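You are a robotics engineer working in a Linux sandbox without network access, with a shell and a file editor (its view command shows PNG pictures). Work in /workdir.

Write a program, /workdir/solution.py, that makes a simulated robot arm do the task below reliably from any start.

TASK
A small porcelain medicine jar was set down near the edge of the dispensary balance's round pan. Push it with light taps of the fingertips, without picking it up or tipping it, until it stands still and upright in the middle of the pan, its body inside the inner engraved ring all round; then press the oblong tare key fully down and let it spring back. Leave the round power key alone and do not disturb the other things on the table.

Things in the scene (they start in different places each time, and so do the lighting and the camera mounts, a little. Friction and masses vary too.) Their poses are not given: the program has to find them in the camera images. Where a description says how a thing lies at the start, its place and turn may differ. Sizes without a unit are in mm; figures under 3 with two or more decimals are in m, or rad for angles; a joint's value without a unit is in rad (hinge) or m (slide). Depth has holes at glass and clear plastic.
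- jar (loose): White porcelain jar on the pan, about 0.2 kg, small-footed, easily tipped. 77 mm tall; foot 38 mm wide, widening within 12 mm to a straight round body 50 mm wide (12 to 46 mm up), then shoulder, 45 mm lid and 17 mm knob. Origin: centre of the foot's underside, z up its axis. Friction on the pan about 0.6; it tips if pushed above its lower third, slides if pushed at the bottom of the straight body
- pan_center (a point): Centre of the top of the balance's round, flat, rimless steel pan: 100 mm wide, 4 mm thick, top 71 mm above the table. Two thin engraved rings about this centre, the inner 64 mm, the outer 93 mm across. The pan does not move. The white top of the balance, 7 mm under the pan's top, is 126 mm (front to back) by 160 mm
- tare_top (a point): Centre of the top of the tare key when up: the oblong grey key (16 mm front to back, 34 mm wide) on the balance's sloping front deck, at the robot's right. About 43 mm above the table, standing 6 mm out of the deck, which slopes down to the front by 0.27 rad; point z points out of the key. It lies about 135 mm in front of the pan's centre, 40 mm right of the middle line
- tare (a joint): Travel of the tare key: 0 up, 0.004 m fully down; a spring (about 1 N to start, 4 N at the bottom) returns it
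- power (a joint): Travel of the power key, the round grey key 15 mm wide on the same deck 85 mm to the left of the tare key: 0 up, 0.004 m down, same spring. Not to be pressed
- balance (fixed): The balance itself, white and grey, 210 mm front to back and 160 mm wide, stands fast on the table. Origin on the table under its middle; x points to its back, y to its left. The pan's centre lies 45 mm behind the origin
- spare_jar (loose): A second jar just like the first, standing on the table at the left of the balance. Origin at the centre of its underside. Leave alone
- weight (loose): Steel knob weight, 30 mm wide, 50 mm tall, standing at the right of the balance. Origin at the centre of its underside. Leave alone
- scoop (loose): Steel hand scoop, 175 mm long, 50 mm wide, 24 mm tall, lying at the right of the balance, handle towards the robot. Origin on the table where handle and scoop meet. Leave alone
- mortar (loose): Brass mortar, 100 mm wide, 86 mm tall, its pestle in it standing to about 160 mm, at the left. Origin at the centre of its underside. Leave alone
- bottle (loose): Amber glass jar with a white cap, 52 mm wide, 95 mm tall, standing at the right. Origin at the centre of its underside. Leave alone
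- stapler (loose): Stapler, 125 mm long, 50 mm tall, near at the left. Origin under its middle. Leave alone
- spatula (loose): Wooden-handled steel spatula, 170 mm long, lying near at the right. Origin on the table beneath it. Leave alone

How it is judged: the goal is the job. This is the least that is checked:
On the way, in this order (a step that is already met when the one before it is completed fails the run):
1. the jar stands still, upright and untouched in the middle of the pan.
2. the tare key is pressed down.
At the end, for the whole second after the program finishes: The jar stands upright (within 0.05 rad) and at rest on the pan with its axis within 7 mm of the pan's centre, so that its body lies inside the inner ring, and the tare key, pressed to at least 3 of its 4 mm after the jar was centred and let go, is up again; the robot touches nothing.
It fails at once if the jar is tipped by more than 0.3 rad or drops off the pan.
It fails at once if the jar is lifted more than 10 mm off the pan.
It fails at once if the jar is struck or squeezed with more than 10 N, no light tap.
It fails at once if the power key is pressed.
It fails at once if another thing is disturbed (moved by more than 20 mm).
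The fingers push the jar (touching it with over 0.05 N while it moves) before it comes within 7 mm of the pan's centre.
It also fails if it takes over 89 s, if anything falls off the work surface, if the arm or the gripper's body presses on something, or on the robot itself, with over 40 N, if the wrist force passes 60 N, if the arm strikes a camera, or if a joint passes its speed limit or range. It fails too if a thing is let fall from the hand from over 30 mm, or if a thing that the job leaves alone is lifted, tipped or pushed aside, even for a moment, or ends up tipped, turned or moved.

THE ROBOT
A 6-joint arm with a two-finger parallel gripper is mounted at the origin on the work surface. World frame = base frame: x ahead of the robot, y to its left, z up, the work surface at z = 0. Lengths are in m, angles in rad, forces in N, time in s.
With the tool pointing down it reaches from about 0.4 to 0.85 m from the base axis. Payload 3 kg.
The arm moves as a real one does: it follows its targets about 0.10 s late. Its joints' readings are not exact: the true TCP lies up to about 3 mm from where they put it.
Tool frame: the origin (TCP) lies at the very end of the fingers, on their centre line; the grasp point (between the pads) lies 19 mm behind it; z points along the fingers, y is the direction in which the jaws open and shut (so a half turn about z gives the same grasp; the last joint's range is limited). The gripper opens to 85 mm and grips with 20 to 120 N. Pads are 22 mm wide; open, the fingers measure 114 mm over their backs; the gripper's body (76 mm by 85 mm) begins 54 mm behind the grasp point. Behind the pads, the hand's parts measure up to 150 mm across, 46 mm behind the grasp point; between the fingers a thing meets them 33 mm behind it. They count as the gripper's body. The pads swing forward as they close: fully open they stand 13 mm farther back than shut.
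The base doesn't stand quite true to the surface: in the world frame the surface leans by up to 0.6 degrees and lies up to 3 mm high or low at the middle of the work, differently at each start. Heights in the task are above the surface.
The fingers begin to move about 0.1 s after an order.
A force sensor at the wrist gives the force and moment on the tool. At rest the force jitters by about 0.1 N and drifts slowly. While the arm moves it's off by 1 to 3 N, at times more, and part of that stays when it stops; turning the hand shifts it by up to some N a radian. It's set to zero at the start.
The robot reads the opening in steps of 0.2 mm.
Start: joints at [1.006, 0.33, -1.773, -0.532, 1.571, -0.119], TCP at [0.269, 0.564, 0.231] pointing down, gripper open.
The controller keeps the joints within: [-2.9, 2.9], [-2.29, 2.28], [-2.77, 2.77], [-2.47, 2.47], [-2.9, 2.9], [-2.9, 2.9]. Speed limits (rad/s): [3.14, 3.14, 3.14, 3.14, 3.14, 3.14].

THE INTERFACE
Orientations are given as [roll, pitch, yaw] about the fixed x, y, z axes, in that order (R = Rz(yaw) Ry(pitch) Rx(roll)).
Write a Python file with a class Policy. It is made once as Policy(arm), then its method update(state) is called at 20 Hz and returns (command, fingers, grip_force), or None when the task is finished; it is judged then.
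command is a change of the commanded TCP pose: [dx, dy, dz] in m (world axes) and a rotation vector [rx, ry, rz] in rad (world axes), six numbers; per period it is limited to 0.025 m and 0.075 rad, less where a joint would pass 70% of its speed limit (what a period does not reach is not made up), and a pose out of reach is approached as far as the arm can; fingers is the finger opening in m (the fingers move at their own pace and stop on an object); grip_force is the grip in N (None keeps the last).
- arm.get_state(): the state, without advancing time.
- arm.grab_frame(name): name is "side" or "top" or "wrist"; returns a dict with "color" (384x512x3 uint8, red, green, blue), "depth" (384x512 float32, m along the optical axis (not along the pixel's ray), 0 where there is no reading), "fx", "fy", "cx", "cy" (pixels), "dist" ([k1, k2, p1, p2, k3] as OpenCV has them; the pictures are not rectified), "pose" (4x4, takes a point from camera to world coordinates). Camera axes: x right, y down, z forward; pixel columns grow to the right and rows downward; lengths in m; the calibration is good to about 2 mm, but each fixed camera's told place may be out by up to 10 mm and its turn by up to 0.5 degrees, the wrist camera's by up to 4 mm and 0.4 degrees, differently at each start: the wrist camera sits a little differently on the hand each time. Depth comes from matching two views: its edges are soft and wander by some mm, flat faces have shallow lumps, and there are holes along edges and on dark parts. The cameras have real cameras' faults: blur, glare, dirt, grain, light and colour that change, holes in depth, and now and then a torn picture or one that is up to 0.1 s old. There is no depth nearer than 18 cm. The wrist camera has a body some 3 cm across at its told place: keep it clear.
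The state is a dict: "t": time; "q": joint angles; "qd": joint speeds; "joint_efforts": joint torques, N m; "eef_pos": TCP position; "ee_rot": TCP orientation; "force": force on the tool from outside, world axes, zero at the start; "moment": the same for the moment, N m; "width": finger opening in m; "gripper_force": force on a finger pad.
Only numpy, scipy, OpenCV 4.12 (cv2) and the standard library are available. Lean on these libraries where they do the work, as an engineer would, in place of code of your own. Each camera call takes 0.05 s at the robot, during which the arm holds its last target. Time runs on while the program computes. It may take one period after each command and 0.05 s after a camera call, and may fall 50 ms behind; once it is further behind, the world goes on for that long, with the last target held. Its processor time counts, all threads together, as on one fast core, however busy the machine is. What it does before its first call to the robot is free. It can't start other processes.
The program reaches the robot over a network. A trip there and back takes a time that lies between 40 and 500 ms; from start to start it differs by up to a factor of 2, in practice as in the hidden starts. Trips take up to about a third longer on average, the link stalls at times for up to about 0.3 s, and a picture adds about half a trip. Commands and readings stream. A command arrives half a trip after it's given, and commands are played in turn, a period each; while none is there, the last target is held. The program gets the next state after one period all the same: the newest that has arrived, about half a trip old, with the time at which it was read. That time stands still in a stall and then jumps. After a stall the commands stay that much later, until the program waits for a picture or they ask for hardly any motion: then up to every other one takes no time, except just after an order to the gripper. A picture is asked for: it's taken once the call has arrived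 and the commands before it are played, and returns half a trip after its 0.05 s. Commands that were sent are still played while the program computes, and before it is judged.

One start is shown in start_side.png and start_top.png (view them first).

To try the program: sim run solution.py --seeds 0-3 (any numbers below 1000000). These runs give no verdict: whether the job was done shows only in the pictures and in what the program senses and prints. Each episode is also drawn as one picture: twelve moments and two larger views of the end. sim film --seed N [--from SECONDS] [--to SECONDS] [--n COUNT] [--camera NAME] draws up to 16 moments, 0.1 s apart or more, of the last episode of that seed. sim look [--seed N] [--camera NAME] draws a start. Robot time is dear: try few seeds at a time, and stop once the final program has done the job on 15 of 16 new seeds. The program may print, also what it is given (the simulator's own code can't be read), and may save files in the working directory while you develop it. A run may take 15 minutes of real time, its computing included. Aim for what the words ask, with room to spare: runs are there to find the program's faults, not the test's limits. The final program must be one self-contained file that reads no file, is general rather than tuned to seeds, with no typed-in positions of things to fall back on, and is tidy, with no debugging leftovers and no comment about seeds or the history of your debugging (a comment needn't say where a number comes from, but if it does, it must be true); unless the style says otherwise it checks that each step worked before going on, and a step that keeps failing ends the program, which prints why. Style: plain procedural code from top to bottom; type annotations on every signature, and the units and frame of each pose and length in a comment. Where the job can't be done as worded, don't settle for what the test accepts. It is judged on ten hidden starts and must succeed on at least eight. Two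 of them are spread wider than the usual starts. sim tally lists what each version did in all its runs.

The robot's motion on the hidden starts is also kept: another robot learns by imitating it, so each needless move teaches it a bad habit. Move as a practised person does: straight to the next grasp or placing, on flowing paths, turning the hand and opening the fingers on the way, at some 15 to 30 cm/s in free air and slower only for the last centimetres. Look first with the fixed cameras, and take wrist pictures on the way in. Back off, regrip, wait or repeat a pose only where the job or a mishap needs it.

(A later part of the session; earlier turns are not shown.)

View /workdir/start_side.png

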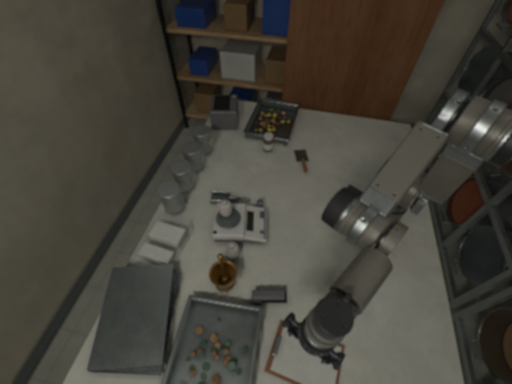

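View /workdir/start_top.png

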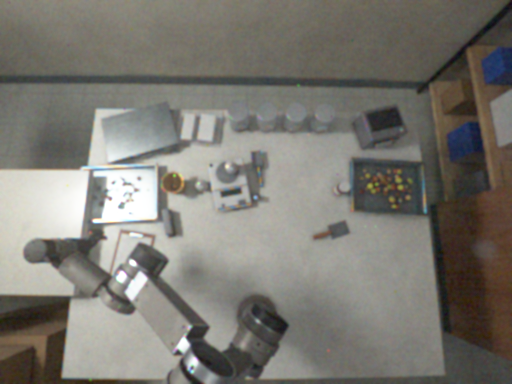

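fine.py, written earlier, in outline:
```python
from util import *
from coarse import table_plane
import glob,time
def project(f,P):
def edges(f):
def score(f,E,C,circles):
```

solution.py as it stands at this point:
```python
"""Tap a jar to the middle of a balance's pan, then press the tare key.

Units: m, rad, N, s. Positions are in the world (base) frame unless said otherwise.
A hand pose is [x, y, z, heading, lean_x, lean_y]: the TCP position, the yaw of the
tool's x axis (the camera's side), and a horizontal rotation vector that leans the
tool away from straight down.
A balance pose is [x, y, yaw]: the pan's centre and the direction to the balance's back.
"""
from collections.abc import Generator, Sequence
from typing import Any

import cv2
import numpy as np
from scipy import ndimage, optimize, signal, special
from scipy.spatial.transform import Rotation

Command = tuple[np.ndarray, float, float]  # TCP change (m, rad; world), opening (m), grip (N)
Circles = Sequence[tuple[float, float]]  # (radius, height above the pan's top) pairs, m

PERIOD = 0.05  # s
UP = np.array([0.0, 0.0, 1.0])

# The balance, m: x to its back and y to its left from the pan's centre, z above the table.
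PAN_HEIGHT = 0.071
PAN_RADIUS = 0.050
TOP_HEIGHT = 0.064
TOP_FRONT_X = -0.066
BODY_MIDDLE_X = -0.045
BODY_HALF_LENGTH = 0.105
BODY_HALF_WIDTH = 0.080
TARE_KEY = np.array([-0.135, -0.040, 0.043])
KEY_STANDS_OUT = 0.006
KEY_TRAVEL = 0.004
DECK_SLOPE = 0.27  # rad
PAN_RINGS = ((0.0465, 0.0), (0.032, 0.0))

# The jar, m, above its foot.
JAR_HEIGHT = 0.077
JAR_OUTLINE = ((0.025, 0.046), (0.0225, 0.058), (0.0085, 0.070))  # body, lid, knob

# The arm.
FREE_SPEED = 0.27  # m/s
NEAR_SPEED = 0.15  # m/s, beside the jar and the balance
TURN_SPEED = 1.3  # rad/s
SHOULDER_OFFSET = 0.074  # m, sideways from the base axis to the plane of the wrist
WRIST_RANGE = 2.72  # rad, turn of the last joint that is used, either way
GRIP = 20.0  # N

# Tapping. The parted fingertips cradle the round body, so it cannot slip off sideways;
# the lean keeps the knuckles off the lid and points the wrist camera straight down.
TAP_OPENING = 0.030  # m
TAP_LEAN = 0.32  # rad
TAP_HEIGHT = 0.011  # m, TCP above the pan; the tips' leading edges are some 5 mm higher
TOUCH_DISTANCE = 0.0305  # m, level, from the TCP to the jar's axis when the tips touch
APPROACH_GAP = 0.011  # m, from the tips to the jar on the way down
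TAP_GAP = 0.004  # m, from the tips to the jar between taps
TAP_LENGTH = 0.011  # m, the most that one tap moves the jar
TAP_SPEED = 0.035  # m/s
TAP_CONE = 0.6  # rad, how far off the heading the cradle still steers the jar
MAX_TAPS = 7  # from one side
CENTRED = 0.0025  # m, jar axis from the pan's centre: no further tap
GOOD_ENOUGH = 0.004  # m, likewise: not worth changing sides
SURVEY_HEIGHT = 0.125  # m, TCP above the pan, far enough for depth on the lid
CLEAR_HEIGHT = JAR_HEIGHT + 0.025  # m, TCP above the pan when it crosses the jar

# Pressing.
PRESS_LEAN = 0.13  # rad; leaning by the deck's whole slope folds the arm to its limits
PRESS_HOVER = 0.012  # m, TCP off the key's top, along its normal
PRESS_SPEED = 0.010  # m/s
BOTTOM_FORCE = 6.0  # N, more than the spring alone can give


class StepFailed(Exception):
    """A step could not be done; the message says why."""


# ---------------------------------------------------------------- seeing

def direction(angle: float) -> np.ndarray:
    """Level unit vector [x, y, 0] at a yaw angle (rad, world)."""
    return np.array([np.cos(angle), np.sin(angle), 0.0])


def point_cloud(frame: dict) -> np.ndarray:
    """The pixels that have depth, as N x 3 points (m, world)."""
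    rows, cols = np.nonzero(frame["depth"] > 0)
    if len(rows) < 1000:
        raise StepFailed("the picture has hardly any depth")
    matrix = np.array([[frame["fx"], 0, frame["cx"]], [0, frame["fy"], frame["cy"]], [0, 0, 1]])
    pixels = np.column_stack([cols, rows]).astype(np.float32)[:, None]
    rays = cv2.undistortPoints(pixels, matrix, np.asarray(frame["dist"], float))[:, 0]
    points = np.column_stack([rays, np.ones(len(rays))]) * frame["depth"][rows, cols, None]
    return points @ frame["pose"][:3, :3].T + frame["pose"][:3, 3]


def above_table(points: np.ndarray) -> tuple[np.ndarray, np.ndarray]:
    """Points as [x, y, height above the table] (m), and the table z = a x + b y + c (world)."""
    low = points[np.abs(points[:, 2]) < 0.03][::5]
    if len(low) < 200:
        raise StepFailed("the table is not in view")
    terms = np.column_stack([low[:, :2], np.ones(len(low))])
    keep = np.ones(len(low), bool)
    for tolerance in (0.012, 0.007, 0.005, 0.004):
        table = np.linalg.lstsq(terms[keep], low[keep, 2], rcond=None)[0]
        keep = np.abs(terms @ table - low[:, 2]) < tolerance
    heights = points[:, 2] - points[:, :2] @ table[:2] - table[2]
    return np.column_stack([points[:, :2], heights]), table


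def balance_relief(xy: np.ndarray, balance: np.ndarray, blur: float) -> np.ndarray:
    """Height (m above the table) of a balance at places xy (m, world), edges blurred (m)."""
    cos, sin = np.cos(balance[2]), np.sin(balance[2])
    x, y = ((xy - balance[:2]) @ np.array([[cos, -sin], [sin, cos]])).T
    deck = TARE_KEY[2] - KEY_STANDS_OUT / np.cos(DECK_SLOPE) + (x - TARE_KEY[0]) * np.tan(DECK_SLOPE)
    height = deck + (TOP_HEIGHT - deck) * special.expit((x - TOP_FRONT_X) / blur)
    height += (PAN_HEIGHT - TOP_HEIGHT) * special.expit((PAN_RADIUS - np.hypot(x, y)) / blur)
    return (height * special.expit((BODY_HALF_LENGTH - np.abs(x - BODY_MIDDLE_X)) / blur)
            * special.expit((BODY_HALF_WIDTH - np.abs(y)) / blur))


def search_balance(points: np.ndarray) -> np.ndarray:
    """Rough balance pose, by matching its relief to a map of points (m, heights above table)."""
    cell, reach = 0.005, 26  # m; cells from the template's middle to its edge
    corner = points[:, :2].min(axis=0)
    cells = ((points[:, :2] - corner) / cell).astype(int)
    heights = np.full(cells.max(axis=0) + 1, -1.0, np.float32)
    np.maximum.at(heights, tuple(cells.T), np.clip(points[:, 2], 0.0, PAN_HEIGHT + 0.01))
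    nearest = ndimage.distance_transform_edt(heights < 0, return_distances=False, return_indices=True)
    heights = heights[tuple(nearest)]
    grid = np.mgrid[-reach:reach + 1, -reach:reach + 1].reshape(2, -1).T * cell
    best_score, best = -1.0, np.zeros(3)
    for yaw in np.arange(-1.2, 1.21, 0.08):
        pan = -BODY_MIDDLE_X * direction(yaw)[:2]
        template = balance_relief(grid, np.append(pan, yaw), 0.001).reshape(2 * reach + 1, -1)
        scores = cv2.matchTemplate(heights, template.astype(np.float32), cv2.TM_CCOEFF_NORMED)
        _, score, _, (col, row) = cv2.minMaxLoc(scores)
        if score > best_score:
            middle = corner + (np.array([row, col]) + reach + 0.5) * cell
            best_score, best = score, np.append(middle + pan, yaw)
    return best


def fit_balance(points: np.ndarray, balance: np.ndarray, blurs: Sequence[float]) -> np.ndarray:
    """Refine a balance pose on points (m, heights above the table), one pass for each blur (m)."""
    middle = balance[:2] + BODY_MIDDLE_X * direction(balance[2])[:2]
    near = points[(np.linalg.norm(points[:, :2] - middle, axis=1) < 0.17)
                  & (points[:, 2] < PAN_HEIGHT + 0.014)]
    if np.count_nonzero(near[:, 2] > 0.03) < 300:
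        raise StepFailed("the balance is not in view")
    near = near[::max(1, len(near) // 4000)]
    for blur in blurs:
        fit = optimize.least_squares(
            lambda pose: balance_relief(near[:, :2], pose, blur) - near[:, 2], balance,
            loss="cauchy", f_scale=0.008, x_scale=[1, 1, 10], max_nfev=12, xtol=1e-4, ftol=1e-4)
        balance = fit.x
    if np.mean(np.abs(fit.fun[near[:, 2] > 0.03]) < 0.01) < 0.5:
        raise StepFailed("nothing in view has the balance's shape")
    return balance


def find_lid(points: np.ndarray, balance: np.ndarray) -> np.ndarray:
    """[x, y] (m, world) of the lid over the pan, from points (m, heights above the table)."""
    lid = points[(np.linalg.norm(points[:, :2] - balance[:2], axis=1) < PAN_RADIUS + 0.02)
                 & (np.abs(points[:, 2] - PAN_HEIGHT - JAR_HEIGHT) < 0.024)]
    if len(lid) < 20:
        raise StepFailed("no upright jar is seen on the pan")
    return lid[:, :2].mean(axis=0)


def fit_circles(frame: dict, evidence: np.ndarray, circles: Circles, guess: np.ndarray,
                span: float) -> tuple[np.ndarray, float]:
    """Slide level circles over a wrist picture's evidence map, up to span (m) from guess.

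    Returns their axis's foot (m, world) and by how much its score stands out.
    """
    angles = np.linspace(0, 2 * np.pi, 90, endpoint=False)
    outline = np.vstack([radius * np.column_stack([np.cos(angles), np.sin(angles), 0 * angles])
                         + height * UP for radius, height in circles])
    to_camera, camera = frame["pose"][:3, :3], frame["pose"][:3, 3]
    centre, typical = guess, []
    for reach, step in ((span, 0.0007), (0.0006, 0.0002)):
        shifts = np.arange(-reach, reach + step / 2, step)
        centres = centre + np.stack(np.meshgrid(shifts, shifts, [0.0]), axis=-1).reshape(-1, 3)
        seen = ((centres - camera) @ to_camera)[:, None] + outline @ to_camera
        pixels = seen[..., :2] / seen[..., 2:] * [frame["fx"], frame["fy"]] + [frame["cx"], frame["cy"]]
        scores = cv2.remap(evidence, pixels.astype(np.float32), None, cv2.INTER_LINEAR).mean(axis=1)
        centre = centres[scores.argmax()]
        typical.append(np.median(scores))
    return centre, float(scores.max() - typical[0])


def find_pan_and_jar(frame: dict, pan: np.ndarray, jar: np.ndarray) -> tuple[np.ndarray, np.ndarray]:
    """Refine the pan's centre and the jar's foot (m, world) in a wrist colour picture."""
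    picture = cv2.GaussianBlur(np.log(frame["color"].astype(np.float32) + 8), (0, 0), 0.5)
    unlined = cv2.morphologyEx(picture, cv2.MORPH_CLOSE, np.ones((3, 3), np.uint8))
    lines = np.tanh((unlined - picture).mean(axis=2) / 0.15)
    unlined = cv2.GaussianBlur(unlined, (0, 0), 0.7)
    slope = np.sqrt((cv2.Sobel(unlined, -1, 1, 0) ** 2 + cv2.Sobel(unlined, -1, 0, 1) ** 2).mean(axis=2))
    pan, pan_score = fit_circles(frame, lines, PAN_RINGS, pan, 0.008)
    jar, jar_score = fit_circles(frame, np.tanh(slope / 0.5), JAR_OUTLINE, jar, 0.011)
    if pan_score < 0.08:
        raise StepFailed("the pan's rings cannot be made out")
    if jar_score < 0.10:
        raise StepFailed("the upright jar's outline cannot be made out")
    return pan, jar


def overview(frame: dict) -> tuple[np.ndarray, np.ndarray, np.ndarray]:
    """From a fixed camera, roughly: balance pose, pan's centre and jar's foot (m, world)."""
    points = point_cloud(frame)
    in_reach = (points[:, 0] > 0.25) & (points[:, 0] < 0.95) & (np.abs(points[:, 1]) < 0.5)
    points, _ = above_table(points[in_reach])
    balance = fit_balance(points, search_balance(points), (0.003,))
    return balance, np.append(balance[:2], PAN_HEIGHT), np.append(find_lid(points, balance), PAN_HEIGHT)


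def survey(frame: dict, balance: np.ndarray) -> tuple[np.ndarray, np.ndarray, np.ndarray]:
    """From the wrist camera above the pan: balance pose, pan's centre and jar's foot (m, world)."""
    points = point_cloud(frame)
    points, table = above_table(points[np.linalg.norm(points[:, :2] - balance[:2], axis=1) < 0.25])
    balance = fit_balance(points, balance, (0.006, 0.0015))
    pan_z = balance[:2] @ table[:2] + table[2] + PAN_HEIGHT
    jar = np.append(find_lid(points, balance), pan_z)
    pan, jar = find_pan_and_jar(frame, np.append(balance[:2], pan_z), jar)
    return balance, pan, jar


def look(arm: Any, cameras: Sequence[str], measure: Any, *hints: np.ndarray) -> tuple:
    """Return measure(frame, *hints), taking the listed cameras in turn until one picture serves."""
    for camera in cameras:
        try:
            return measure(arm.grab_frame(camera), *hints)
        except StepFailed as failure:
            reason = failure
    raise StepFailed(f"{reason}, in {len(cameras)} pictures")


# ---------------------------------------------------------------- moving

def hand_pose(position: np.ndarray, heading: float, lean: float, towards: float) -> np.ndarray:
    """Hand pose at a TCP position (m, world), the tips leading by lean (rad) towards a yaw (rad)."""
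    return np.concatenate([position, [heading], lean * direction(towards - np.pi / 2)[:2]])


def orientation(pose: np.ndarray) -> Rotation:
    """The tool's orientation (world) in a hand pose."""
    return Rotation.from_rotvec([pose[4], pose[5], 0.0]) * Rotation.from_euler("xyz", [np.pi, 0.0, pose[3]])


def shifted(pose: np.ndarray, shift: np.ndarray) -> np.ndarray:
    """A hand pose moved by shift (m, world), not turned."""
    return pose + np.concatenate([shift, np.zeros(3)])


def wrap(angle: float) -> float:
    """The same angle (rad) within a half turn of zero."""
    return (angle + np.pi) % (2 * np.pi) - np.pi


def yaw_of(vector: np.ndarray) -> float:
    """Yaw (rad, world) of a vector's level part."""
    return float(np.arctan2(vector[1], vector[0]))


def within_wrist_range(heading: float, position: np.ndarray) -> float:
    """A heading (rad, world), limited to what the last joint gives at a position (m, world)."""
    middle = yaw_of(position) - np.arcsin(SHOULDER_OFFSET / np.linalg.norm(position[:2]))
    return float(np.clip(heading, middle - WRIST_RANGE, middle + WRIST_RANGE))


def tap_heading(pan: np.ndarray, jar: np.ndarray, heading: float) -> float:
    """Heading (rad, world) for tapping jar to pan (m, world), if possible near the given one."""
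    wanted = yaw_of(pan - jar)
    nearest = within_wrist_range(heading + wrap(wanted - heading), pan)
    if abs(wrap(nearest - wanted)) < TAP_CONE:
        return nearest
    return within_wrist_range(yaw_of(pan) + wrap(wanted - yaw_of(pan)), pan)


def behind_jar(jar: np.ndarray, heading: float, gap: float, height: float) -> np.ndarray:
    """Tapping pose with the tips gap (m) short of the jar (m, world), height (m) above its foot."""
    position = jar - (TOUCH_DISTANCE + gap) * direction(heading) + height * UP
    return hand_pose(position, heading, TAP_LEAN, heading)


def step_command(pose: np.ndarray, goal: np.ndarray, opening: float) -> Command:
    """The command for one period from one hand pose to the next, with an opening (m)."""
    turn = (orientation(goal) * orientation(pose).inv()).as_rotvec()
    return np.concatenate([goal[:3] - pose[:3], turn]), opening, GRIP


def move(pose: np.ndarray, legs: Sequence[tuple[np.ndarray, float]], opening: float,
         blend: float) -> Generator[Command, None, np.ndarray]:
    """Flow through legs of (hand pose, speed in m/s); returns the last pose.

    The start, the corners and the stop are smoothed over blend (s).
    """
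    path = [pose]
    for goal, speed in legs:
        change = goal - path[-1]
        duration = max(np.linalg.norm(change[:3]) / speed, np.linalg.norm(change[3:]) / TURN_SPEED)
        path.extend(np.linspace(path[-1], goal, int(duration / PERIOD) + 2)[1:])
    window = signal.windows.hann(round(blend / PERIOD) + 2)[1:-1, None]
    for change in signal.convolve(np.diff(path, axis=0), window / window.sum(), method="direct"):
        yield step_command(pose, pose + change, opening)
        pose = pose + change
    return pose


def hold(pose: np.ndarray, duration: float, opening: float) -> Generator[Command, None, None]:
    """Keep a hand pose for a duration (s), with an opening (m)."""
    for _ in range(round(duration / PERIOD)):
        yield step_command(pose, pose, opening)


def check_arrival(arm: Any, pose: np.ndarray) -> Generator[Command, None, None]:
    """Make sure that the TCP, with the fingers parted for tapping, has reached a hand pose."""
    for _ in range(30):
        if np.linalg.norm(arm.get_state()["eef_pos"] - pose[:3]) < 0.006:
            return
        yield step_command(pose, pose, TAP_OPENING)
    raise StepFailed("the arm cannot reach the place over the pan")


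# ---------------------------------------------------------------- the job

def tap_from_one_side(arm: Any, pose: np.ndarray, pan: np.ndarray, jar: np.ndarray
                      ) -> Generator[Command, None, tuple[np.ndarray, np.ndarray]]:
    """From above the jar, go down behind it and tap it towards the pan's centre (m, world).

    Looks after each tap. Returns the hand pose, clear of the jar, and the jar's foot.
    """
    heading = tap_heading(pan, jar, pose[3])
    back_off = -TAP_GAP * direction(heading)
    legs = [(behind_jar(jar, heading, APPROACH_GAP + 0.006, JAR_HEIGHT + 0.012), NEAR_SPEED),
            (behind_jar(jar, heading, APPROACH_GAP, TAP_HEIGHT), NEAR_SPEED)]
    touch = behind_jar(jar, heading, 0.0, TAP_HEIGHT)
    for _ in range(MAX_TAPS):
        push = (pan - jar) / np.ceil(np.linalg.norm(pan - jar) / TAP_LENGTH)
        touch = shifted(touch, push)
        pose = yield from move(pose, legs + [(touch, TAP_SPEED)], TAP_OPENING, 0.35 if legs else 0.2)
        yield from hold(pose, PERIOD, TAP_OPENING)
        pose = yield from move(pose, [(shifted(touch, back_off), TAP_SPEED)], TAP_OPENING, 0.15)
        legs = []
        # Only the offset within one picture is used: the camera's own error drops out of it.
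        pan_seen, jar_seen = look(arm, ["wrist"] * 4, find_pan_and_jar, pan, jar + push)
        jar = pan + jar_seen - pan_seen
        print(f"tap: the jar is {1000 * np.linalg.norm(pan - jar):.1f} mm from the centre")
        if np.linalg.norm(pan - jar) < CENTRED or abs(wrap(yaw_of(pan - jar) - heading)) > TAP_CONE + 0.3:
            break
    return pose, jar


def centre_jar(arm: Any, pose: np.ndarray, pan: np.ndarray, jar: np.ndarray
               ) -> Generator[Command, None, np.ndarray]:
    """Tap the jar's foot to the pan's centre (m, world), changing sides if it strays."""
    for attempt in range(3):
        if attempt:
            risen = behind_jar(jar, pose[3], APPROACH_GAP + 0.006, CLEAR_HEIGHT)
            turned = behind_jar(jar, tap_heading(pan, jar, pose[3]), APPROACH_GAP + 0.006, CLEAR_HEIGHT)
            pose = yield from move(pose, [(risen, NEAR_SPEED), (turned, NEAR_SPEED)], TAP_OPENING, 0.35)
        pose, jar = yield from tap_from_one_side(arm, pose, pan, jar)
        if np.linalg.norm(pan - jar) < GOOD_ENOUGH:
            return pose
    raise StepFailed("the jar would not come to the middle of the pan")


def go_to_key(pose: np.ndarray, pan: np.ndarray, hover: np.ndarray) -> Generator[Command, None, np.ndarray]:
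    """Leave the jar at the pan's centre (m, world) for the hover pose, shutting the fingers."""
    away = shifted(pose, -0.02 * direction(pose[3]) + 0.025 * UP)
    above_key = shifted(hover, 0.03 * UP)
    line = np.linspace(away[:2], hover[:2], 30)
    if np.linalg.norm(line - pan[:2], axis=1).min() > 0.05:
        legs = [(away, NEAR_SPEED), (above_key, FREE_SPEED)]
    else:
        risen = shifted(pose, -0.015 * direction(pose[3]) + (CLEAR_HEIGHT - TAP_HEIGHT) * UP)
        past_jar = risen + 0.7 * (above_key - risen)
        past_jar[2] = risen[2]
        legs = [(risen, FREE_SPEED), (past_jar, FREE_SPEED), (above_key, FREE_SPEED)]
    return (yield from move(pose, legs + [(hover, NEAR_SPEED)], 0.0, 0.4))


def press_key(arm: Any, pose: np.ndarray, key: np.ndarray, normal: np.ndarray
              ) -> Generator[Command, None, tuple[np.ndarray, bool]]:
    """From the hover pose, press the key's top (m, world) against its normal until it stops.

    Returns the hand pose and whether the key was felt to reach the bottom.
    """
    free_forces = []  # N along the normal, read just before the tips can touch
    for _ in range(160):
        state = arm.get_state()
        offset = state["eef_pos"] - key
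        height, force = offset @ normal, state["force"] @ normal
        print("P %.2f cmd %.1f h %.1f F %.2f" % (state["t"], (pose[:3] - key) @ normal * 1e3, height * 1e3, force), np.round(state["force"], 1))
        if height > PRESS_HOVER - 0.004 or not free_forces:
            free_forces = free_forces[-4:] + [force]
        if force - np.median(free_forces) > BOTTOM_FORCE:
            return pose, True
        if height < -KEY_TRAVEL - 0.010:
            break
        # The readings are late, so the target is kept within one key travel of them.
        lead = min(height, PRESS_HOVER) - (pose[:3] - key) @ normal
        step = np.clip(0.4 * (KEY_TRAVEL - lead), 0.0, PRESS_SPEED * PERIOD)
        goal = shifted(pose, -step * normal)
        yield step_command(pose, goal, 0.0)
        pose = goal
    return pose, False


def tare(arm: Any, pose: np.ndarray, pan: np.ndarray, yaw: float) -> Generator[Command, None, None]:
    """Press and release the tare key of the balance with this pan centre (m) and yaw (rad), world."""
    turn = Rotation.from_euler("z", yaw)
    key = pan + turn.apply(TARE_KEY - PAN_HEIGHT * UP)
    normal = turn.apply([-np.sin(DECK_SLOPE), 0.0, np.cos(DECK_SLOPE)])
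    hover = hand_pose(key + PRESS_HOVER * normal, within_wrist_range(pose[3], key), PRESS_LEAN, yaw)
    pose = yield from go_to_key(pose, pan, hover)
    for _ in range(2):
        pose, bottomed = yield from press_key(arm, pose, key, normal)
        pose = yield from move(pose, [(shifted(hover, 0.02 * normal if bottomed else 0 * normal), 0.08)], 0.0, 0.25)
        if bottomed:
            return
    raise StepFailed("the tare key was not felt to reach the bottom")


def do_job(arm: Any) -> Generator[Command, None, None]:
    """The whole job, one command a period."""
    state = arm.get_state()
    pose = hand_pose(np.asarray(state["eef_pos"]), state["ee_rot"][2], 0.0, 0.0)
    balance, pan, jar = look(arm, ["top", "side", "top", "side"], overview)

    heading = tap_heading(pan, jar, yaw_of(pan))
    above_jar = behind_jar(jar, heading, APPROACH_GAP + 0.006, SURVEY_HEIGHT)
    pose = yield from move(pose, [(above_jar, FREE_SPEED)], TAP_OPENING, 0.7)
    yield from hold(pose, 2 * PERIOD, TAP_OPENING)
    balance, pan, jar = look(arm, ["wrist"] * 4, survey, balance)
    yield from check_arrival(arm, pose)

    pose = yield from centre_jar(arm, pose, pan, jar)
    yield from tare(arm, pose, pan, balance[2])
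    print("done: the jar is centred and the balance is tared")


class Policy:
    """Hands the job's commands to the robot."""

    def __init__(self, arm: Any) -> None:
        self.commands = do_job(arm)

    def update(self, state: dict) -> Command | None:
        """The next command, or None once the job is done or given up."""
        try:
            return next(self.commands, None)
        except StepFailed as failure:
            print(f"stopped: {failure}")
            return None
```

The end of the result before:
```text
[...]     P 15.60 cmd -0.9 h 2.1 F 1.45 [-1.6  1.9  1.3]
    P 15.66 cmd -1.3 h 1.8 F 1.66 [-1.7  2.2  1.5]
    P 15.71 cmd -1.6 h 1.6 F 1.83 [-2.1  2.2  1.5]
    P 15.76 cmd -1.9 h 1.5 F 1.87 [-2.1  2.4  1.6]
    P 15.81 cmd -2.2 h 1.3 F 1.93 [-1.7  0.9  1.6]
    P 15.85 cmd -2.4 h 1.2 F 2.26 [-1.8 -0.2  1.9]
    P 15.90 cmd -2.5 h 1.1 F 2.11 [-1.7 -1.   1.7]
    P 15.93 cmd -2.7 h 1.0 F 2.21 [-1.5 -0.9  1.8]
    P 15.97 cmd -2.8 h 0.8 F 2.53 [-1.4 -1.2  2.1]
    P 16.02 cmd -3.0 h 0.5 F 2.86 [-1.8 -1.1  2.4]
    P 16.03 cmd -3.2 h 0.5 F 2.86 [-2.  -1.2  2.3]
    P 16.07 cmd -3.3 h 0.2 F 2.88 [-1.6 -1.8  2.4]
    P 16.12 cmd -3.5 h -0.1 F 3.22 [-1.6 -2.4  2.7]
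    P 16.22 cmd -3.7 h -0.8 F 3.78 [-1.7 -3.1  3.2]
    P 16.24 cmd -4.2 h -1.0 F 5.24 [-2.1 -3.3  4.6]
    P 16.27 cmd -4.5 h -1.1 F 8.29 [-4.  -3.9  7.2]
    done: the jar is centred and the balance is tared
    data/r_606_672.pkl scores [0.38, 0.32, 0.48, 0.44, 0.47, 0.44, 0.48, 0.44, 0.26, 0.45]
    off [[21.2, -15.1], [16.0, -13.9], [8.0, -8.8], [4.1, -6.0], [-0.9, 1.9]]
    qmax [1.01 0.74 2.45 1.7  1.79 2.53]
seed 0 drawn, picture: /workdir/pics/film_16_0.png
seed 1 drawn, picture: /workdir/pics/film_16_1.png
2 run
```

```bash
cd /workdir; cat > tr.py <<'E'
import pickle,sys,numpy as np
np.set_printoptions(precision=1,suppress=True,linewidth=200)
L=pickle.load(open(sys.argv[1],'rb')); t0,t1=map(float,sys.argv[2:4])
pan=L['fits'][0][3]; cmd=np.array(L['tr'][0][0]['eef_pos'])
for s,r in L['tr']:
    if r is None: break
    cmd=cmd+r[0][:3]; y=s['ee_rot'][2]; M=np.array([[np.cos(y),np.sin(y),0],[-np.sin(y),np.cos(y),0],[0,0,1]])
    if t0<s['t']<t1: print('%.2f'%s['t'],M@(cmd-pan)*1e3,M@(s['eef_pos']-pan)*1e3,M@s['force'])
for n,f,s in L['frames']: print(n,s['t'])
E
python tr.py data/r_586_533.pkl 5.5 10.8
cat > ov.py <<'E'
import pickle,sys,numpy as np,cv2
from fine import project
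A=np.linspace(0,2*np.pi,24,endpoint=False); U=np.c_[np.cos(A),np.sin(A),0*A]
rows=[]
for fn in sys.argv[1:]:
    L=pickle.load(open(fn,'rb')); r=[]
    idx=[i for i,x in enumerate(L['frames']) if x[0]=='wrist'][1:][-4:]
    for i in idx:
        f=L['frames'][i][1]; c=f['color'][90:270,166:346,::-1].astype(float); c=(c*235/np.percentile(c,99)).clip(0,255).astype(np.uint8)
        c=cv2.resize(c,None,fx=2.4,fy=2.4,interpolation=cv2.INTER_CUBIC)
        for k,circ,g,ce,s in L['fits']:
            if k==i:
                for rad,h in circ:
                    for u in (project(f,ce+U*rad+[0,0,h])-[166,90]+.5)*2.4-.5: cv2.circle(c,tuple(np.round(u).astype(int)),1,(0,0,255) if h else (0,200,0),-1)
        r.append(c)
    while len(r)<4: r.append(r[0]*0)
    rows.append(np.hstack(r))
cv2.imwrite('a.png',np.vstack(rows))
E
python ov.py data/r_*.pkl
```

View /workdir/a.png

View /workdir/pics/film_16_1.png

```text
5.55 [-48.   -0.1  11. ] [-58.    0.3  11. ] [2.2 0.2 0.8]
5.60 [-48.  -0.  11.] [-56.2   0.1  10.6] [ 2.3 -0.1  0.4]
5.65 [-48.3  -0.   11. ] [-54.5  -0.1  10.1] [ 2.3 -0.2  0.5]
5.70 [-49.3   0.   11. ] [-52.8  -0.2   9.7] [2.5 0.1 0.3]
5.74 [-50.7   0.   11. ] [-51.5  -0.4   9.4] [2.6 0.5 0.7]
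5.79 [-51.7   0.   11. ] [-50.2  -0.5   9.1] [2.3 0.5 0.9]
5.84 [-52.   0.  11.] [-49.2  -0.6   8.9] [2.  0.6 0.6]
5.90 [-51.8   0.1  11. ] [-48.5  -0.6   8.7] [2.  0.5 0.8]
6.44 [-50.9  -0.1  11. ] [-49.4  -1.   10. ] [ 2.2 -0.2 -0.4]
6.49 [-49.5  -0.   11. ] [-50.   -0.7  10.3] [2.2 0.  0.2]
6.54 [-47.8   0.   11. ] [-50.6  -0.5  10.6] [ 2.4 -0.   0.4]
6.58 [-46.2   0.1  11. ] [-50.9  -0.3  10.7] [2.3 0.  0.4]
6.62 [-44.5   0.2  11. ] [-51.3  -0.3  10.8] [ 2.2 -0.1  0.4]
6.68 [-42.8   0.2  11. ] [-51.6  -0.1  11.3] [2.2 0.4 0.5]
6.73 [-41.4   0.2  11. ] [-51.8   0.   11.6] [2.1 0.2 0.4]
6.79 [-40.6   0.2  11. ] [-51.9   0.1  11.7] [2.2 0.1 0.2]
6.84 [-40.3   0.3  11. ] [-51.9   0.1  11.8] [ 2.1 -0.   0.2]
6.89 [-40.3   0.2  11. ] [-51.9   0.2  12. ] [2.2 0.1 0.5]
6.94 [-40.7   0.2  11. ] [-51.9   0.2  12.2] [ 2.1 -0.   0.3]
6.98 [-41.7   0.3  11. ] [-51.4   0.5  12.4] [ 1.6 -0.2  0.4]
7.03 [-43.    0.4  11. ] [-49.9   1.1  12.8] [2.5 0.6 0.3]
7.08 [-44.    0.4  11. ] [-47.9   1.3  12.9] [1.9 0.2 0.4]
7.14 [-44.3   0.4  11. ] [-45.5   1.1  12.6] [ 1.7 -0.3  1.3]
7.19 [-44.1   0.3  11. ] [-43.8   1.   12.4] [1.9 0.2 1. ]
7.72 [-43.3   0.1  11. ] [-41.8   0.6  12. ] [1.7 0.7 0.6]
7.78 [-42.    0.1  11. ] [-41.9   0.5  12. ] [1.7 0.7 0.5]
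7.83 [-40.5   0.1  11. ] [-42.    0.5  12. ] [2.1 1.  0.6]
7.88 [-38.9   0.1  11. ] [-42.4   0.   11.6] [1.9 0.6 0.3]
7.92 [-37.4   0.1  11. ] [-42.8  -0.2  11.5] [2.  0.4 0.4]
7.96 [-35.8   0.1  11. ] [-43.   -0.3  11.4] [2.3 0.3 0.2]
8.01 [-34.3   0.1  11. ] [-43.3  -0.4  11.3] [2.3 0.2 0.3]
8.07 [-33.    0.1  11. ] [-43.4  -0.4  11.4] [2.1 0.4 0.3]
8.12 [-32.2   0.1  11. ] [-43.4  -0.4  11.3] [2.2 0.3 0.3]
8.18 [-32.    0.1  11. ] [-43.4  -0.4  11.3] [2.2 0.4 0.4]
8.22 [-32.    0.1  11. ] [-43.4  -0.4  11.3] [2.3 0.4 0.4]
8.25 [-32.3   0.2  11. ] [-43.4  -0.3  11.4] [2.2 0.3 0.5]
8.32 [-33.3   0.3  11. ] [-41.9   0.7  11.9] [2.6 0.1 0.6]
8.38 [-34.7   0.2  11. ] [-40.2   1.5  12.3] [2.5 0.3 0.4]
8.41 [-35.7   0.2  11. ] [-38.8   1.4  12.1] [1.8 0.1 1. ]
8.44 [-36.    0.2  11. ] [-37.3   1.2  11.8] [ 2.3 -0.2  0.9]
8.53 [-35.8   0.2  11. ] [-34.6   0.7  11.1] [1.8 0.2 0.7]
9.04 [-34.9   0.   11. ] [-33.2   0.3  11.3] [2.1 0.1 0.1]
9.09 [-33.5   0.   11. ] [-33.2   0.3  11.3] [2.6 0.1 0.1]
9.14 [-31.8   0.   11. ] [-33.6   0.2  11.2] [2.3 0.4 1. ]
9.19 [-30.1   0.   11. ] [-34.   -0.3  10.9] [2.7 0.1 0.3]
9.22 [-28.5   0.   11. ] [-34.2  -0.4  10.8] [2.7 0.  0.4]
9.29 [-26.8   0.1  11. ] [-34.8  -0.6  10.7] [2.4 0.3 0.4]
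9.33 [-25.3   0.1  11. ] [-35.   -0.7  10.6] [2.2 0.2 0.5]
9.38 [-24.5   0.1  11. ] [-35.   -0.7  10.7] [2.2 0.3 0.5]
9.44 [-24.3   0.1  11. ] [-35.   -0.7  10.6] [2.3 0.1 0.7]
9.45 [-24.3   0.1  11. ] [-35.   -0.7  10.7] [2.4 0.2 0.5]
9.54 [-24.6   0.   11. ] [-35.   -0.5  11.3] [2.4 0.3 0.2]
9.58 [-25.6   0.1  11. ] [-34.9  -0.3  11.6] [ 1.7 -0.   0.5]
9.63 [-26.9   0.2  11. ] [-33.7   0.5  12.3] [2.3 0.4 0.2]
9.69 [-27.9   0.1  11. ] [-31.8   1.5  13.1] [2.6 0.6 0.7]
9.74 [-28.3   0.1  11. ] [-30.1   1.4  13. ] [2.3 0.1 0.6]
9.78 [-28.3   0.1  11.3] [-28.6   1.1  12.7] [2.2 0.1 0.8]
10.26 [-28.6  -0.   12.9] [-26.2   0.6  12.1] [2.1 0.3 1. ]
10.35 [-29.2  -0.   16.6] [-26.2   0.6  12.1] [2.2 0.5 1. ]
10.39 [-30.3  -0.   23.1] [-26.2   0.6  12.1] [2.1 0.5 0.9]
10.44 [-31.8  -0.1  32.4] [-26.2   0.6  12.2] [2.  0.4 1.2]
10.49 [-33.7  -0.1  43.8] [-26.5   0.4  12. ] [2.6 0.6 1.1]
10.55 [-35.8  -0.   56.5] [-26.9  -0.   11.7] [2.4 0.2 0.5]
10.60 [-37.7  -0.3  69.2] [-27.3  -0.3  11.5] [2.5 0.4 0.9]
10.64 [-39.1  -1.8  80.6] [-27.5  -0.7  11.2] [2.3 1.5 1.6]
10.69 [-39.3  -5.3  89.9] [-27.8  -1.3  11.1] [ 2.4  0.9 -0.2]
10.72 [-38.1 -11.6  96.4] [-28.1  -1.7  12. ] [ 2.6  0.1 -0.8]
10.76 [-35.4 -20.6 100.1] [-28.6  -1.7  14.3] [ 2.8 -0.4 -0.5]
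top 0.2667
wrist 3.8083
wrist 6.3917
wrist 7.6667
wrist 8.9667
wrist 10.2417
```

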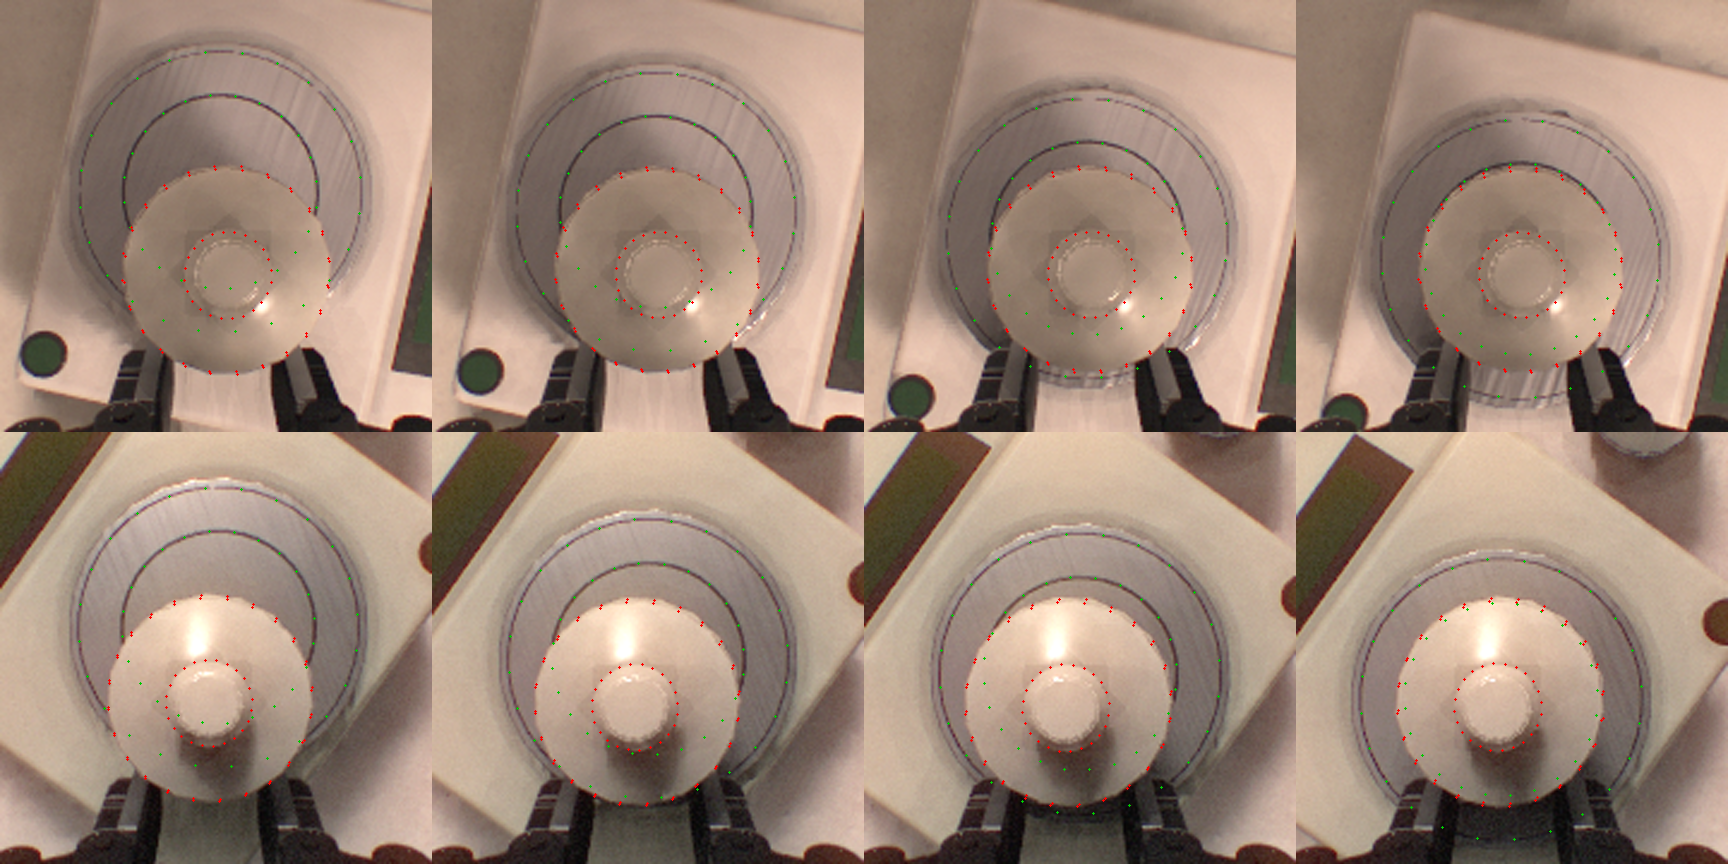

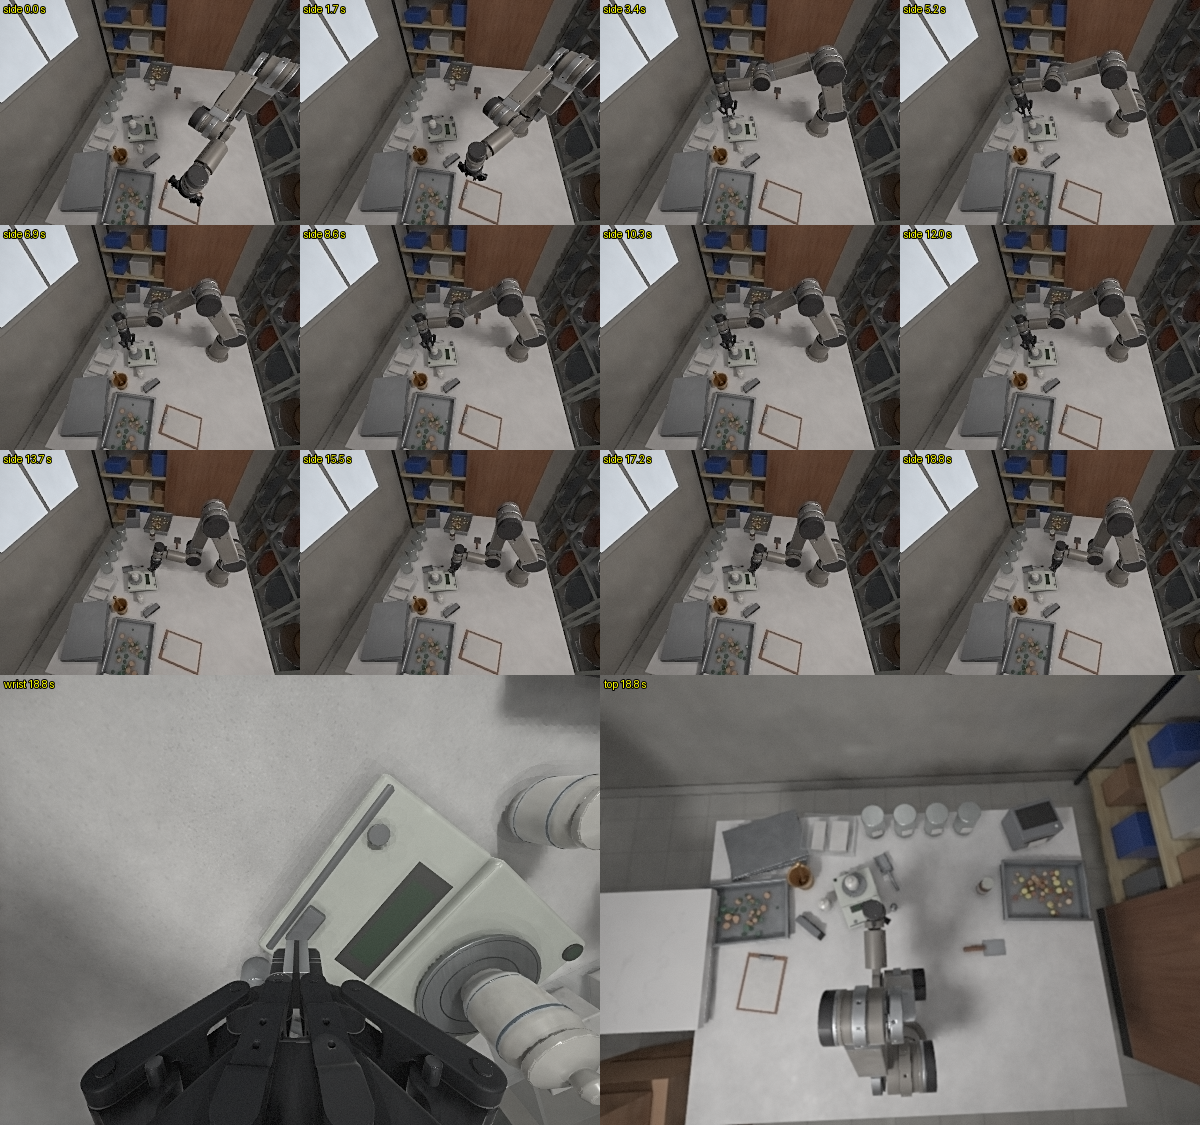

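```bash
cd /workdir; python - <<'E'
s=open('solution.py').read()
def rep(a,b,n=1):
    global s
    assert s.count(a)>=1,a
    s=s.replace(a,b)
rep('''A hand pose is [x, y, z, heading, lean_x, lean_y]: the TCP position, the yaw of the
tool's x axis (the camera's side), and a horizontal rotation vector that leans the
tool away from straight down.''','''A hand pose is [x, y, z, heading, lean_x, lean_y, opening]: the TCP position, the yaw of
the tool's x axis (the camera's side), a level rotation vector that leans the tool away
from straight down, and the opening of the fingers.''')
rep("import Generator, Sequence","import Callable, Generator, Sequence")
rep("measure: Any,","measure: Callable[..., tuple],")
rep('''def fit_balance(''','''def relief_error(balance: np.ndarray, points: np.ndarray, blur: float) -> np.ndarray:
    """How far (m) a balance's blurred relief lies above points (m, heights above the table)."""
    return balance_relief(points[:, :2], balance, blur) - points[:, 2]


def fit_balance(''')
rep('''        fit = optimize.least_squares(
            lambda pose: balance_relief(near[:, :2], pose, blur) - near[:, 2], balance,
            loss="cauchy", f_scale=0.008, x_scale=[1, 1, 10], max_nfev=12, xtol=1e-4, ftol=1e-4)''','''        fit = optimize.least_squares(relief_error, balance, args=(near, blur), loss="cauchy", f_scale=0.008,
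                                     x_scale=[1, 1, 10], max_nfev=12, xtol=1e-4, ftol=1e-4)''')
rep('''def hand_pose(position: np.ndarray, heading: float, lean: float, towards: float) -> np.ndarray:''','''def hand_pose(position: np.ndarray, heading: float, lean: float, towards: float, opening: float) -> np.ndarray:''')
rep("[:2]])\n\n\ndef orientation","[:2], [opening]])\n\n\ndef orientation")
rep("[shift, np.zeros(3)]","[shift, np.zeros(4)]")
rep("TAP_LEAN, heading)","TAP_LEAN, heading, TAP_OPENING)")
a=s.index("def step_command"); b=s.index("class Policy")
s=s[:a]+'''def step_command(pose: np.ndarray, goal: np.ndarray) -> Command:
    """The command for one period, from one hand pose to the next."""
    turn = (orientation(goal) * orientation(pose).inv()).as_rotvec()
    return np.concatenate([goal[:3] - pose[:3], turn]), max(float(goal[6]), 0.0), GRIP


def move(pose: np.ndarray, legs: Sequence[tuple[np.ndarray, float]], blend: float
         ) -> Generator[Command, None, np.ndarray]:
    """Flow through legs of (hand pose, speed in m/s); returns the last pose.

    The start, the corners and the stop are smoothed over blend (s).
    """
    path = [pose]
    for goal, speed in legs:
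        change = goal - path[-1]
        duration = max(np.linalg.norm(change[:3]) / speed, np.linalg.norm(change[3:6]) / TURN_SPEED)
        path.extend(np.linspace(path[-1], goal, int(duration / PERIOD) + 2)[1:])
    window = signal.windows.hann(round(blend / PERIOD) + 2)[1:-1, None]
    for change in signal.convolve(np.diff(path, axis=0), window / window.sum(), method="direct"):
        yield step_command(pose, pose + change)
        pose = pose + change
    return pose


def settle(pose: np.ndarray) -> Generator[Command, None, None]:
    """Keep a hand pose while the lagging arm catches up with it."""
    for _ in range(round(ARM_LAG / PERIOD)):
        yield step_command(pose, pose)


def check_arrival(arm: Any, pose: np.ndarray) -> Generator[Command, None, None]:
    """Make sure that the TCP has reached a hand pose, waiting for late readings if need be."""
    for _ in range(15):
        if np.linalg.norm(arm.get_state()["eef_pos"] - pose[:3]) < 0.006:
            return
        yield from settle(pose)
    raise StepFailed("the arm cannot reach the place over the pan")


# ---------------------------------------------------------------- the job

def tap_from_one_side(arm: Any, pose: np.ndarray, pan: np.ndarray, jar: np.ndarray
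                      ) -> Generator[Command, None, tuple[np.ndarray, np.ndarray]]:
    """From above the jar, go down behind it and tap it towards the pan's centre (m, world).

    Looks after each tap. Returns the hand pose, clear of the jar, and the jar's foot.
    """
    heading = tap_heading(pan, jar, pose[3])
    way_down = [(behind_jar(jar, heading, PASSING_GAP, JAR_HEIGHT + 0.012), NEAR_SPEED),
                (behind_jar(jar, heading, APPROACH_GAP, TAP_HEIGHT), NEAR_SPEED)]
    touch = behind_jar(jar, heading, 0.0, TAP_HEIGHT)
    for _ in range(MAX_TAPS):
        push = (pan - jar) / np.ceil(np.linalg.norm(pan - jar) / TAP_LENGTH)
        touch = shifted(touch, push)
        pose = yield from move(pose, way_down + [(touch, TAP_SPEED)], 0.35 if way_down else 0.2)
        way_down = []
        yield from settle(pose)
        pose = yield from move(pose, [(shifted(touch, -TAP_GAP * direction(heading)), TAP_SPEED)], 0.15)
        yield from settle(pose)

        # Only the offset within one picture is used: the camera's own error drops out of it.
        pan_seen, jar_seen = look(arm, ["wrist"] * 4, find_pan_and_jar, pan, jar + push)
        jar = pan + jar_seen - pan_seen
        distance = np.linalg.norm(pan - jar)
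        print(f"tap: the jar is {1000 * distance:.1f} mm from the centre")
        if distance < CENTRED or abs(wrap(yaw_of(pan - jar) - heading)) > STRAY_ANGLE:
            break
    return pose, jar


def centre_jar(arm: Any, pose: np.ndarray, pan: np.ndarray, jar: np.ndarray
               ) -> Generator[Command, None, np.ndarray]:
    """Tap the jar's foot to the pan's centre (m, world), changing sides if it strays."""
    for attempt in range(3):
        heading = tap_heading(pan, jar, pose[3])
        if attempt or abs(heading - pose[3]) > STRAY_ANGLE:
            legs = [(behind_jar(jar, side, PASSING_GAP, CLEAR_HEIGHT), NEAR_SPEED) for side in (pose[3], heading)]
            pose = yield from move(pose, legs, 0.35)
        pose, jar = yield from tap_from_one_side(arm, pose, pan, jar)
        if np.linalg.norm(pan - jar) < GOOD_ENOUGH:
            return pose
    raise StepFailed("the jar would not come to the middle of the pan")


def go_to_key(pose: np.ndarray, pan: np.ndarray, hover: np.ndarray) -> Generator[Command, None, np.ndarray]:
    """Leave the jar at the pan's centre (m, world) for the hover pose, over the jar if it is in the way."""
    away = shifted(pose, -0.02 * direction(pose[3]) + 0.025 * UP)
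    above_key = shifted(hover, 0.025 * UP)
    if np.linalg.norm(np.linspace(away[:2], hover[:2], 30) - pan[:2], axis=1).min() > 0.045:
        legs = [(away, NEAR_SPEED)]
    else:
        risen = shifted(pose, -0.015 * direction(pose[3]) + (CLEAR_HEIGHT - TAP_HEIGHT) * UP)
        past_jar = risen + 0.7 * (above_key - risen)
        past_jar[2] = risen[2]
        legs = [(risen, FREE_SPEED), (past_jar, FREE_SPEED)]
    return (yield from move(pose, legs + [(above_key, FREE_SPEED), (hover, NEAR_SPEED)], 0.4))


def press_key(arm: Any, pose: np.ndarray, key: np.ndarray, normal: np.ndarray
              ) -> Generator[Command, None, tuple[np.ndarray, bool]]:
    """From the hover pose, press the key's top (m, world) against its normal until it stops.

    Returns the hand pose and whether the key was felt to reach the bottom.
    """
    free_forces = []  # N along the normal, read just before the tips can touch
    for _ in range(round(PRESS_PATIENCE / PERIOD)):
        state = arm.get_state()
        height = (state["eef_pos"] - key) @ normal  # m above the key's top
        if height > PRESS_HOVER - 0.004 or not free_forces:
            free_forces = free_forces[-6:] + [state["force"] @ normal]
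        force = state["force"] @ normal - np.median(free_forces)
        if force > BOTTOM_FORCE:
            return pose, True
        if height < -KEY_TRAVEL - 0.010:
            break
        # The readings are late and the key's stop is hard, so the target leads them by
        # little more than the travel that the spring's force says is left.
        travel_left = KEY_TRAVEL * (SPRING_BOTTOM - force) / (SPRING_BOTTOM - SPRING_START)
        lead = np.clip(travel_left + 0.0003, 0.0008, KEY_TRAVEL - 0.0004)
        room = (pose[:3] - key) @ normal - (min(height, PRESS_HOVER) - lead)
        goal = shifted(pose, -np.clip(0.5 * room, 0.0, PRESS_SPEED * PERIOD) * normal)
        yield step_command(pose, goal)
        pose = goal
    return pose, False


def tare(arm: Any, pose: np.ndarray, pan: np.ndarray, yaw: float) -> Generator[Command, None, None]:
    """Press and release the tare key of the balance with this pan centre (m) and yaw (rad), world."""
    turn = Rotation.from_euler("z", yaw)
    key = pan + turn.apply(TARE_KEY - PAN_HEIGHT * UP)
    normal = turn.apply([-np.sin(DECK_SLOPE), 0.0, np.cos(DECK_SLOPE)])
    hover = hand_pose(key + PRESS_HOVER * normal, within_wrist_range(pose[3], key), PRESS_LEAN, yaw, 0.0)
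    pose = yield from go_to_key(pose, pan, hover)
    for _ in range(2):
        pose, bottomed = yield from press_key(arm, pose, key, normal)
        if bottomed:
            yield from move(pose, [(shifted(hover, 0.02 * normal), NEAR_SPEED)], 0.3)
            return
        pose = yield from move(pose, [(hover, TAP_SPEED)], 0.3)
        yield from check_arrival(arm, pose)
    raise StepFailed("the tare key was not felt to reach the bottom")


def do_job(arm: Any) -> Generator[Command, None, None]:
    """The whole job, one command a period."""
    state = arm.get_state()
    pose = hand_pose(np.asarray(state["eef_pos"]), state["ee_rot"][2], 0.0, 0.0, min(state["width"], 0.085))
    balance, pan, jar = look(arm, ["top", "side", "top", "side"], overview)

    above_jar = behind_jar(jar, tap_heading(pan, jar, yaw_of(pan)), PASSING_GAP, SURVEY_HEIGHT)
    pose = yield from move(pose, [(above_jar, FREE_SPEED)], 0.7)
    yield from settle(pose)
    balance, pan, jar = look(arm, ["wrist"] * 4, survey, balance)
    yield from check_arrival(arm, pose)

    pose = yield from centre_jar(arm, pose, pan, jar)
    yield from tare(arm, pose, pan, balance[2])
    print("done: the jar is centred and the tare key was pressed to its stop")


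'''+s[b:]
rep("the arm cannot reach the place over the pan","the arm does not reach its target")
rep("GRIP = 20.0  # N","ARM_LAG = 0.1  # s\nGRIP = 20.0  # N")
rep("DECK_SLOPE = 0.27  # rad","SPRING_START, SPRING_BOTTOM = 1.0, 4.0  # N\nDECK_SLOPE = 0.27  # rad")
rep("TOUCH_DISTANCE = 0.0305","TOUCH_DISTANCE = 0.028")
rep("APPROACH_GAP = 0.011  # m, from the tips to the jar on the way down\nTAP_GAP = 0.004  # m, from the tips to the jar between taps","PASSING_GAP = 0.019  # m, level, from the tips to the jar at the height of its lid\nAPPROACH_GAP = 0.013  # m, likewise at the end of the way down\nTAP_GAP = 0.005  # m, likewise between taps")
rep("TAP_LENGTH = 0.011","TAP_LENGTH = 0.012")
rep("TAP_SPEED = 0.035","TAP_SPEED = 0.04")
rep("MAX_TAPS","STRAY_ANGLE = 0.9  # rad, off the heading: the hand has to go round the jar\nMAX_TAPS",)
s=s.replace("range(STRAY_ANGLE = 0.9  # rad, off the heading: the hand has to go round the jar\nMAX_TAPS)","range(MAX_TAPS)")
rep("BOTTOM_FORCE = 6.0","PRESS_PATIENCE = 10.0  # s\nBOTTOM_FORCE = 5.5")
open('solution.py','w').write(s)
E
cat >> wrap.py <<'E'
_pkey=press_key
def press_key(arm,pose,key,normal):
    i=len(_LOG['tr']); r=yield from _pkey(arm,pose,key,normal); _LOG['press']=(i,key,normal)
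    S=[t[0] for t in _LOG['tr'][i:]]+[arm.get_state()]; h=np.array([(s['eef_pos']-key)@normal for s in S]); F=np.array([s['force']@normal for s in S])
    F0=np.median(F[(h<.013)&(h>.008)]); c=np.nonzero((F-F0>1)&(h<.008))[0]
    print('press: %.1fs contact h %.1f last h %.1f cmd %.1f F %.1f'%(S[-1]['t']-S[0]['t'],h[c[0]]*1e3 if len(c) else 99,h[-1]*1e3,(r[0][:3]-key)@normal*1e3,F[-1]-F0),r[1])
    return r
E
cat solution.py wrap.py > dev.py; sim run dev.py --seeds 2-5
```

```text
seed 2: ran (16.8 s, 0.15 s of it while the program computed)
  peaks (forces smoothed over 0.04 s; joint_speed as a share of its limit): {'wrist_N': 8.11, 'joint_speed': 0.19}
  printed:
    tap: the jar is 13.2 mm from the centre
    tap: the jar is 6.5 mm from the centre
    tap: the jar is 1.2 mm from the centre
    press: 3.1s contact h 1.5 last h -2.3 cmd -3.0 F 6.0 True
    done: the jar is centred and the tare key was pressed to its stop
    data/r_630_406.pkl scores [0.38, 0.32, 0.45, 0.48, 0.45, 0.46, 0.28, 0.47]
    off [[-21.7, -4.6], [-13.0, -2.7], [-5.8, -3.0], [-1.1, -0.5]]
    qmax [1.01 0.75 2.46 1.72 1.75 0.57]
seed 3: ran (18.86 s, 0.14 s of it while the program computed)
  peaks (forces smoothed over 0.04 s; joint_speed as a share of its limit): {'wrist_N': 7.78, 'joint_speed': 0.23}
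  printed:
    tap: the jar is 17.3 mm from the centre
    tap: the jar is 10.2 mm from the centre
    tap: the jar is 1.2 mm from the centre
    press: 4.7s contact h -2.7 last h -6.4 cmd -7.2 F 5.9 True
    done: the jar is centred and the tare key was pressed to its stop
    data/r_666_352.pkl scores [0.31, 0.28, 0.44, 0.4, 0.44, 0.43, 0.2, 0.43]
    off [[-19.4, -19.1], [-13.5, -10.8], [-6.9, -7.5], [-0.2, 1.2]]
    qmax [1.01 0.73 2.44 1.47 1.88 1.3 ]
seed 4: ran (16.91 s, 0.15 s of it while the program computed)
  peaks (forces smoothed over 0.04 s; joint_speed as a share of its limit): {'wrist_N': 11.22, 'joint_speed': 0.3}
  printed:
    tap: the jar is 15.6 mm from the centre
    tap: the jar is 8.1 mm from the centre
    tap: the jar is 0.4 mm from the centre
    press: 2.8s contact h 3.9 last h -0.0 cmd -0.9 F 7.0 True
    done: the jar is centred and the tare key was pressed to its stop
    data/r_602_414.pkl scores [0.34, 0.32, 0.42, 0.4, 0.38, 0.48, 0.19, 0.48]
    off [[-17.8, -20.3], [-11.4, -10.7], [-5.4, -6.1], [-0.4, -0.1]]
    qmax [1.01 0.7  2.55 1.8  1.89 1.42]
seed 5: ran (15.22 s, 0.13 s of it while the program computed)
  peaks (forces smoothed over 0.04 s; joint_speed as a share of its limit): {'wrist_N': 8.66, 'joint_speed': 0.2}
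  printed:
    tap: the jar is 7.0 mm from the centre
    tap: the jar is 1.4 mm from the centre
    press: 3.2s contact h 1.1 last h -2.9 cmd -3.7 F 6.7 True
    done: the jar is centred and the tare key was pressed to its stop
    data/r_617_572.pkl scores [0.33, 0.33, 0.3, 0.41, 0.23, 0.44]
    off [[-17.4, -13.9], [-5.7, -4.1], [0.6, -1.3]]
    qmax [1.01 0.71 2.49 1.73 1.81 0.82]
seed 2 drawn, picture: /workdir/pics/film_20_2.png
seed 3 drawn, picture: /workdir/pics/film_20_3.png
seed 4 drawn, picture: /workdir/pics/film_20_4.png
seed 5 drawn, picture: /workdir/pics/film_20_5.png
4 run
```

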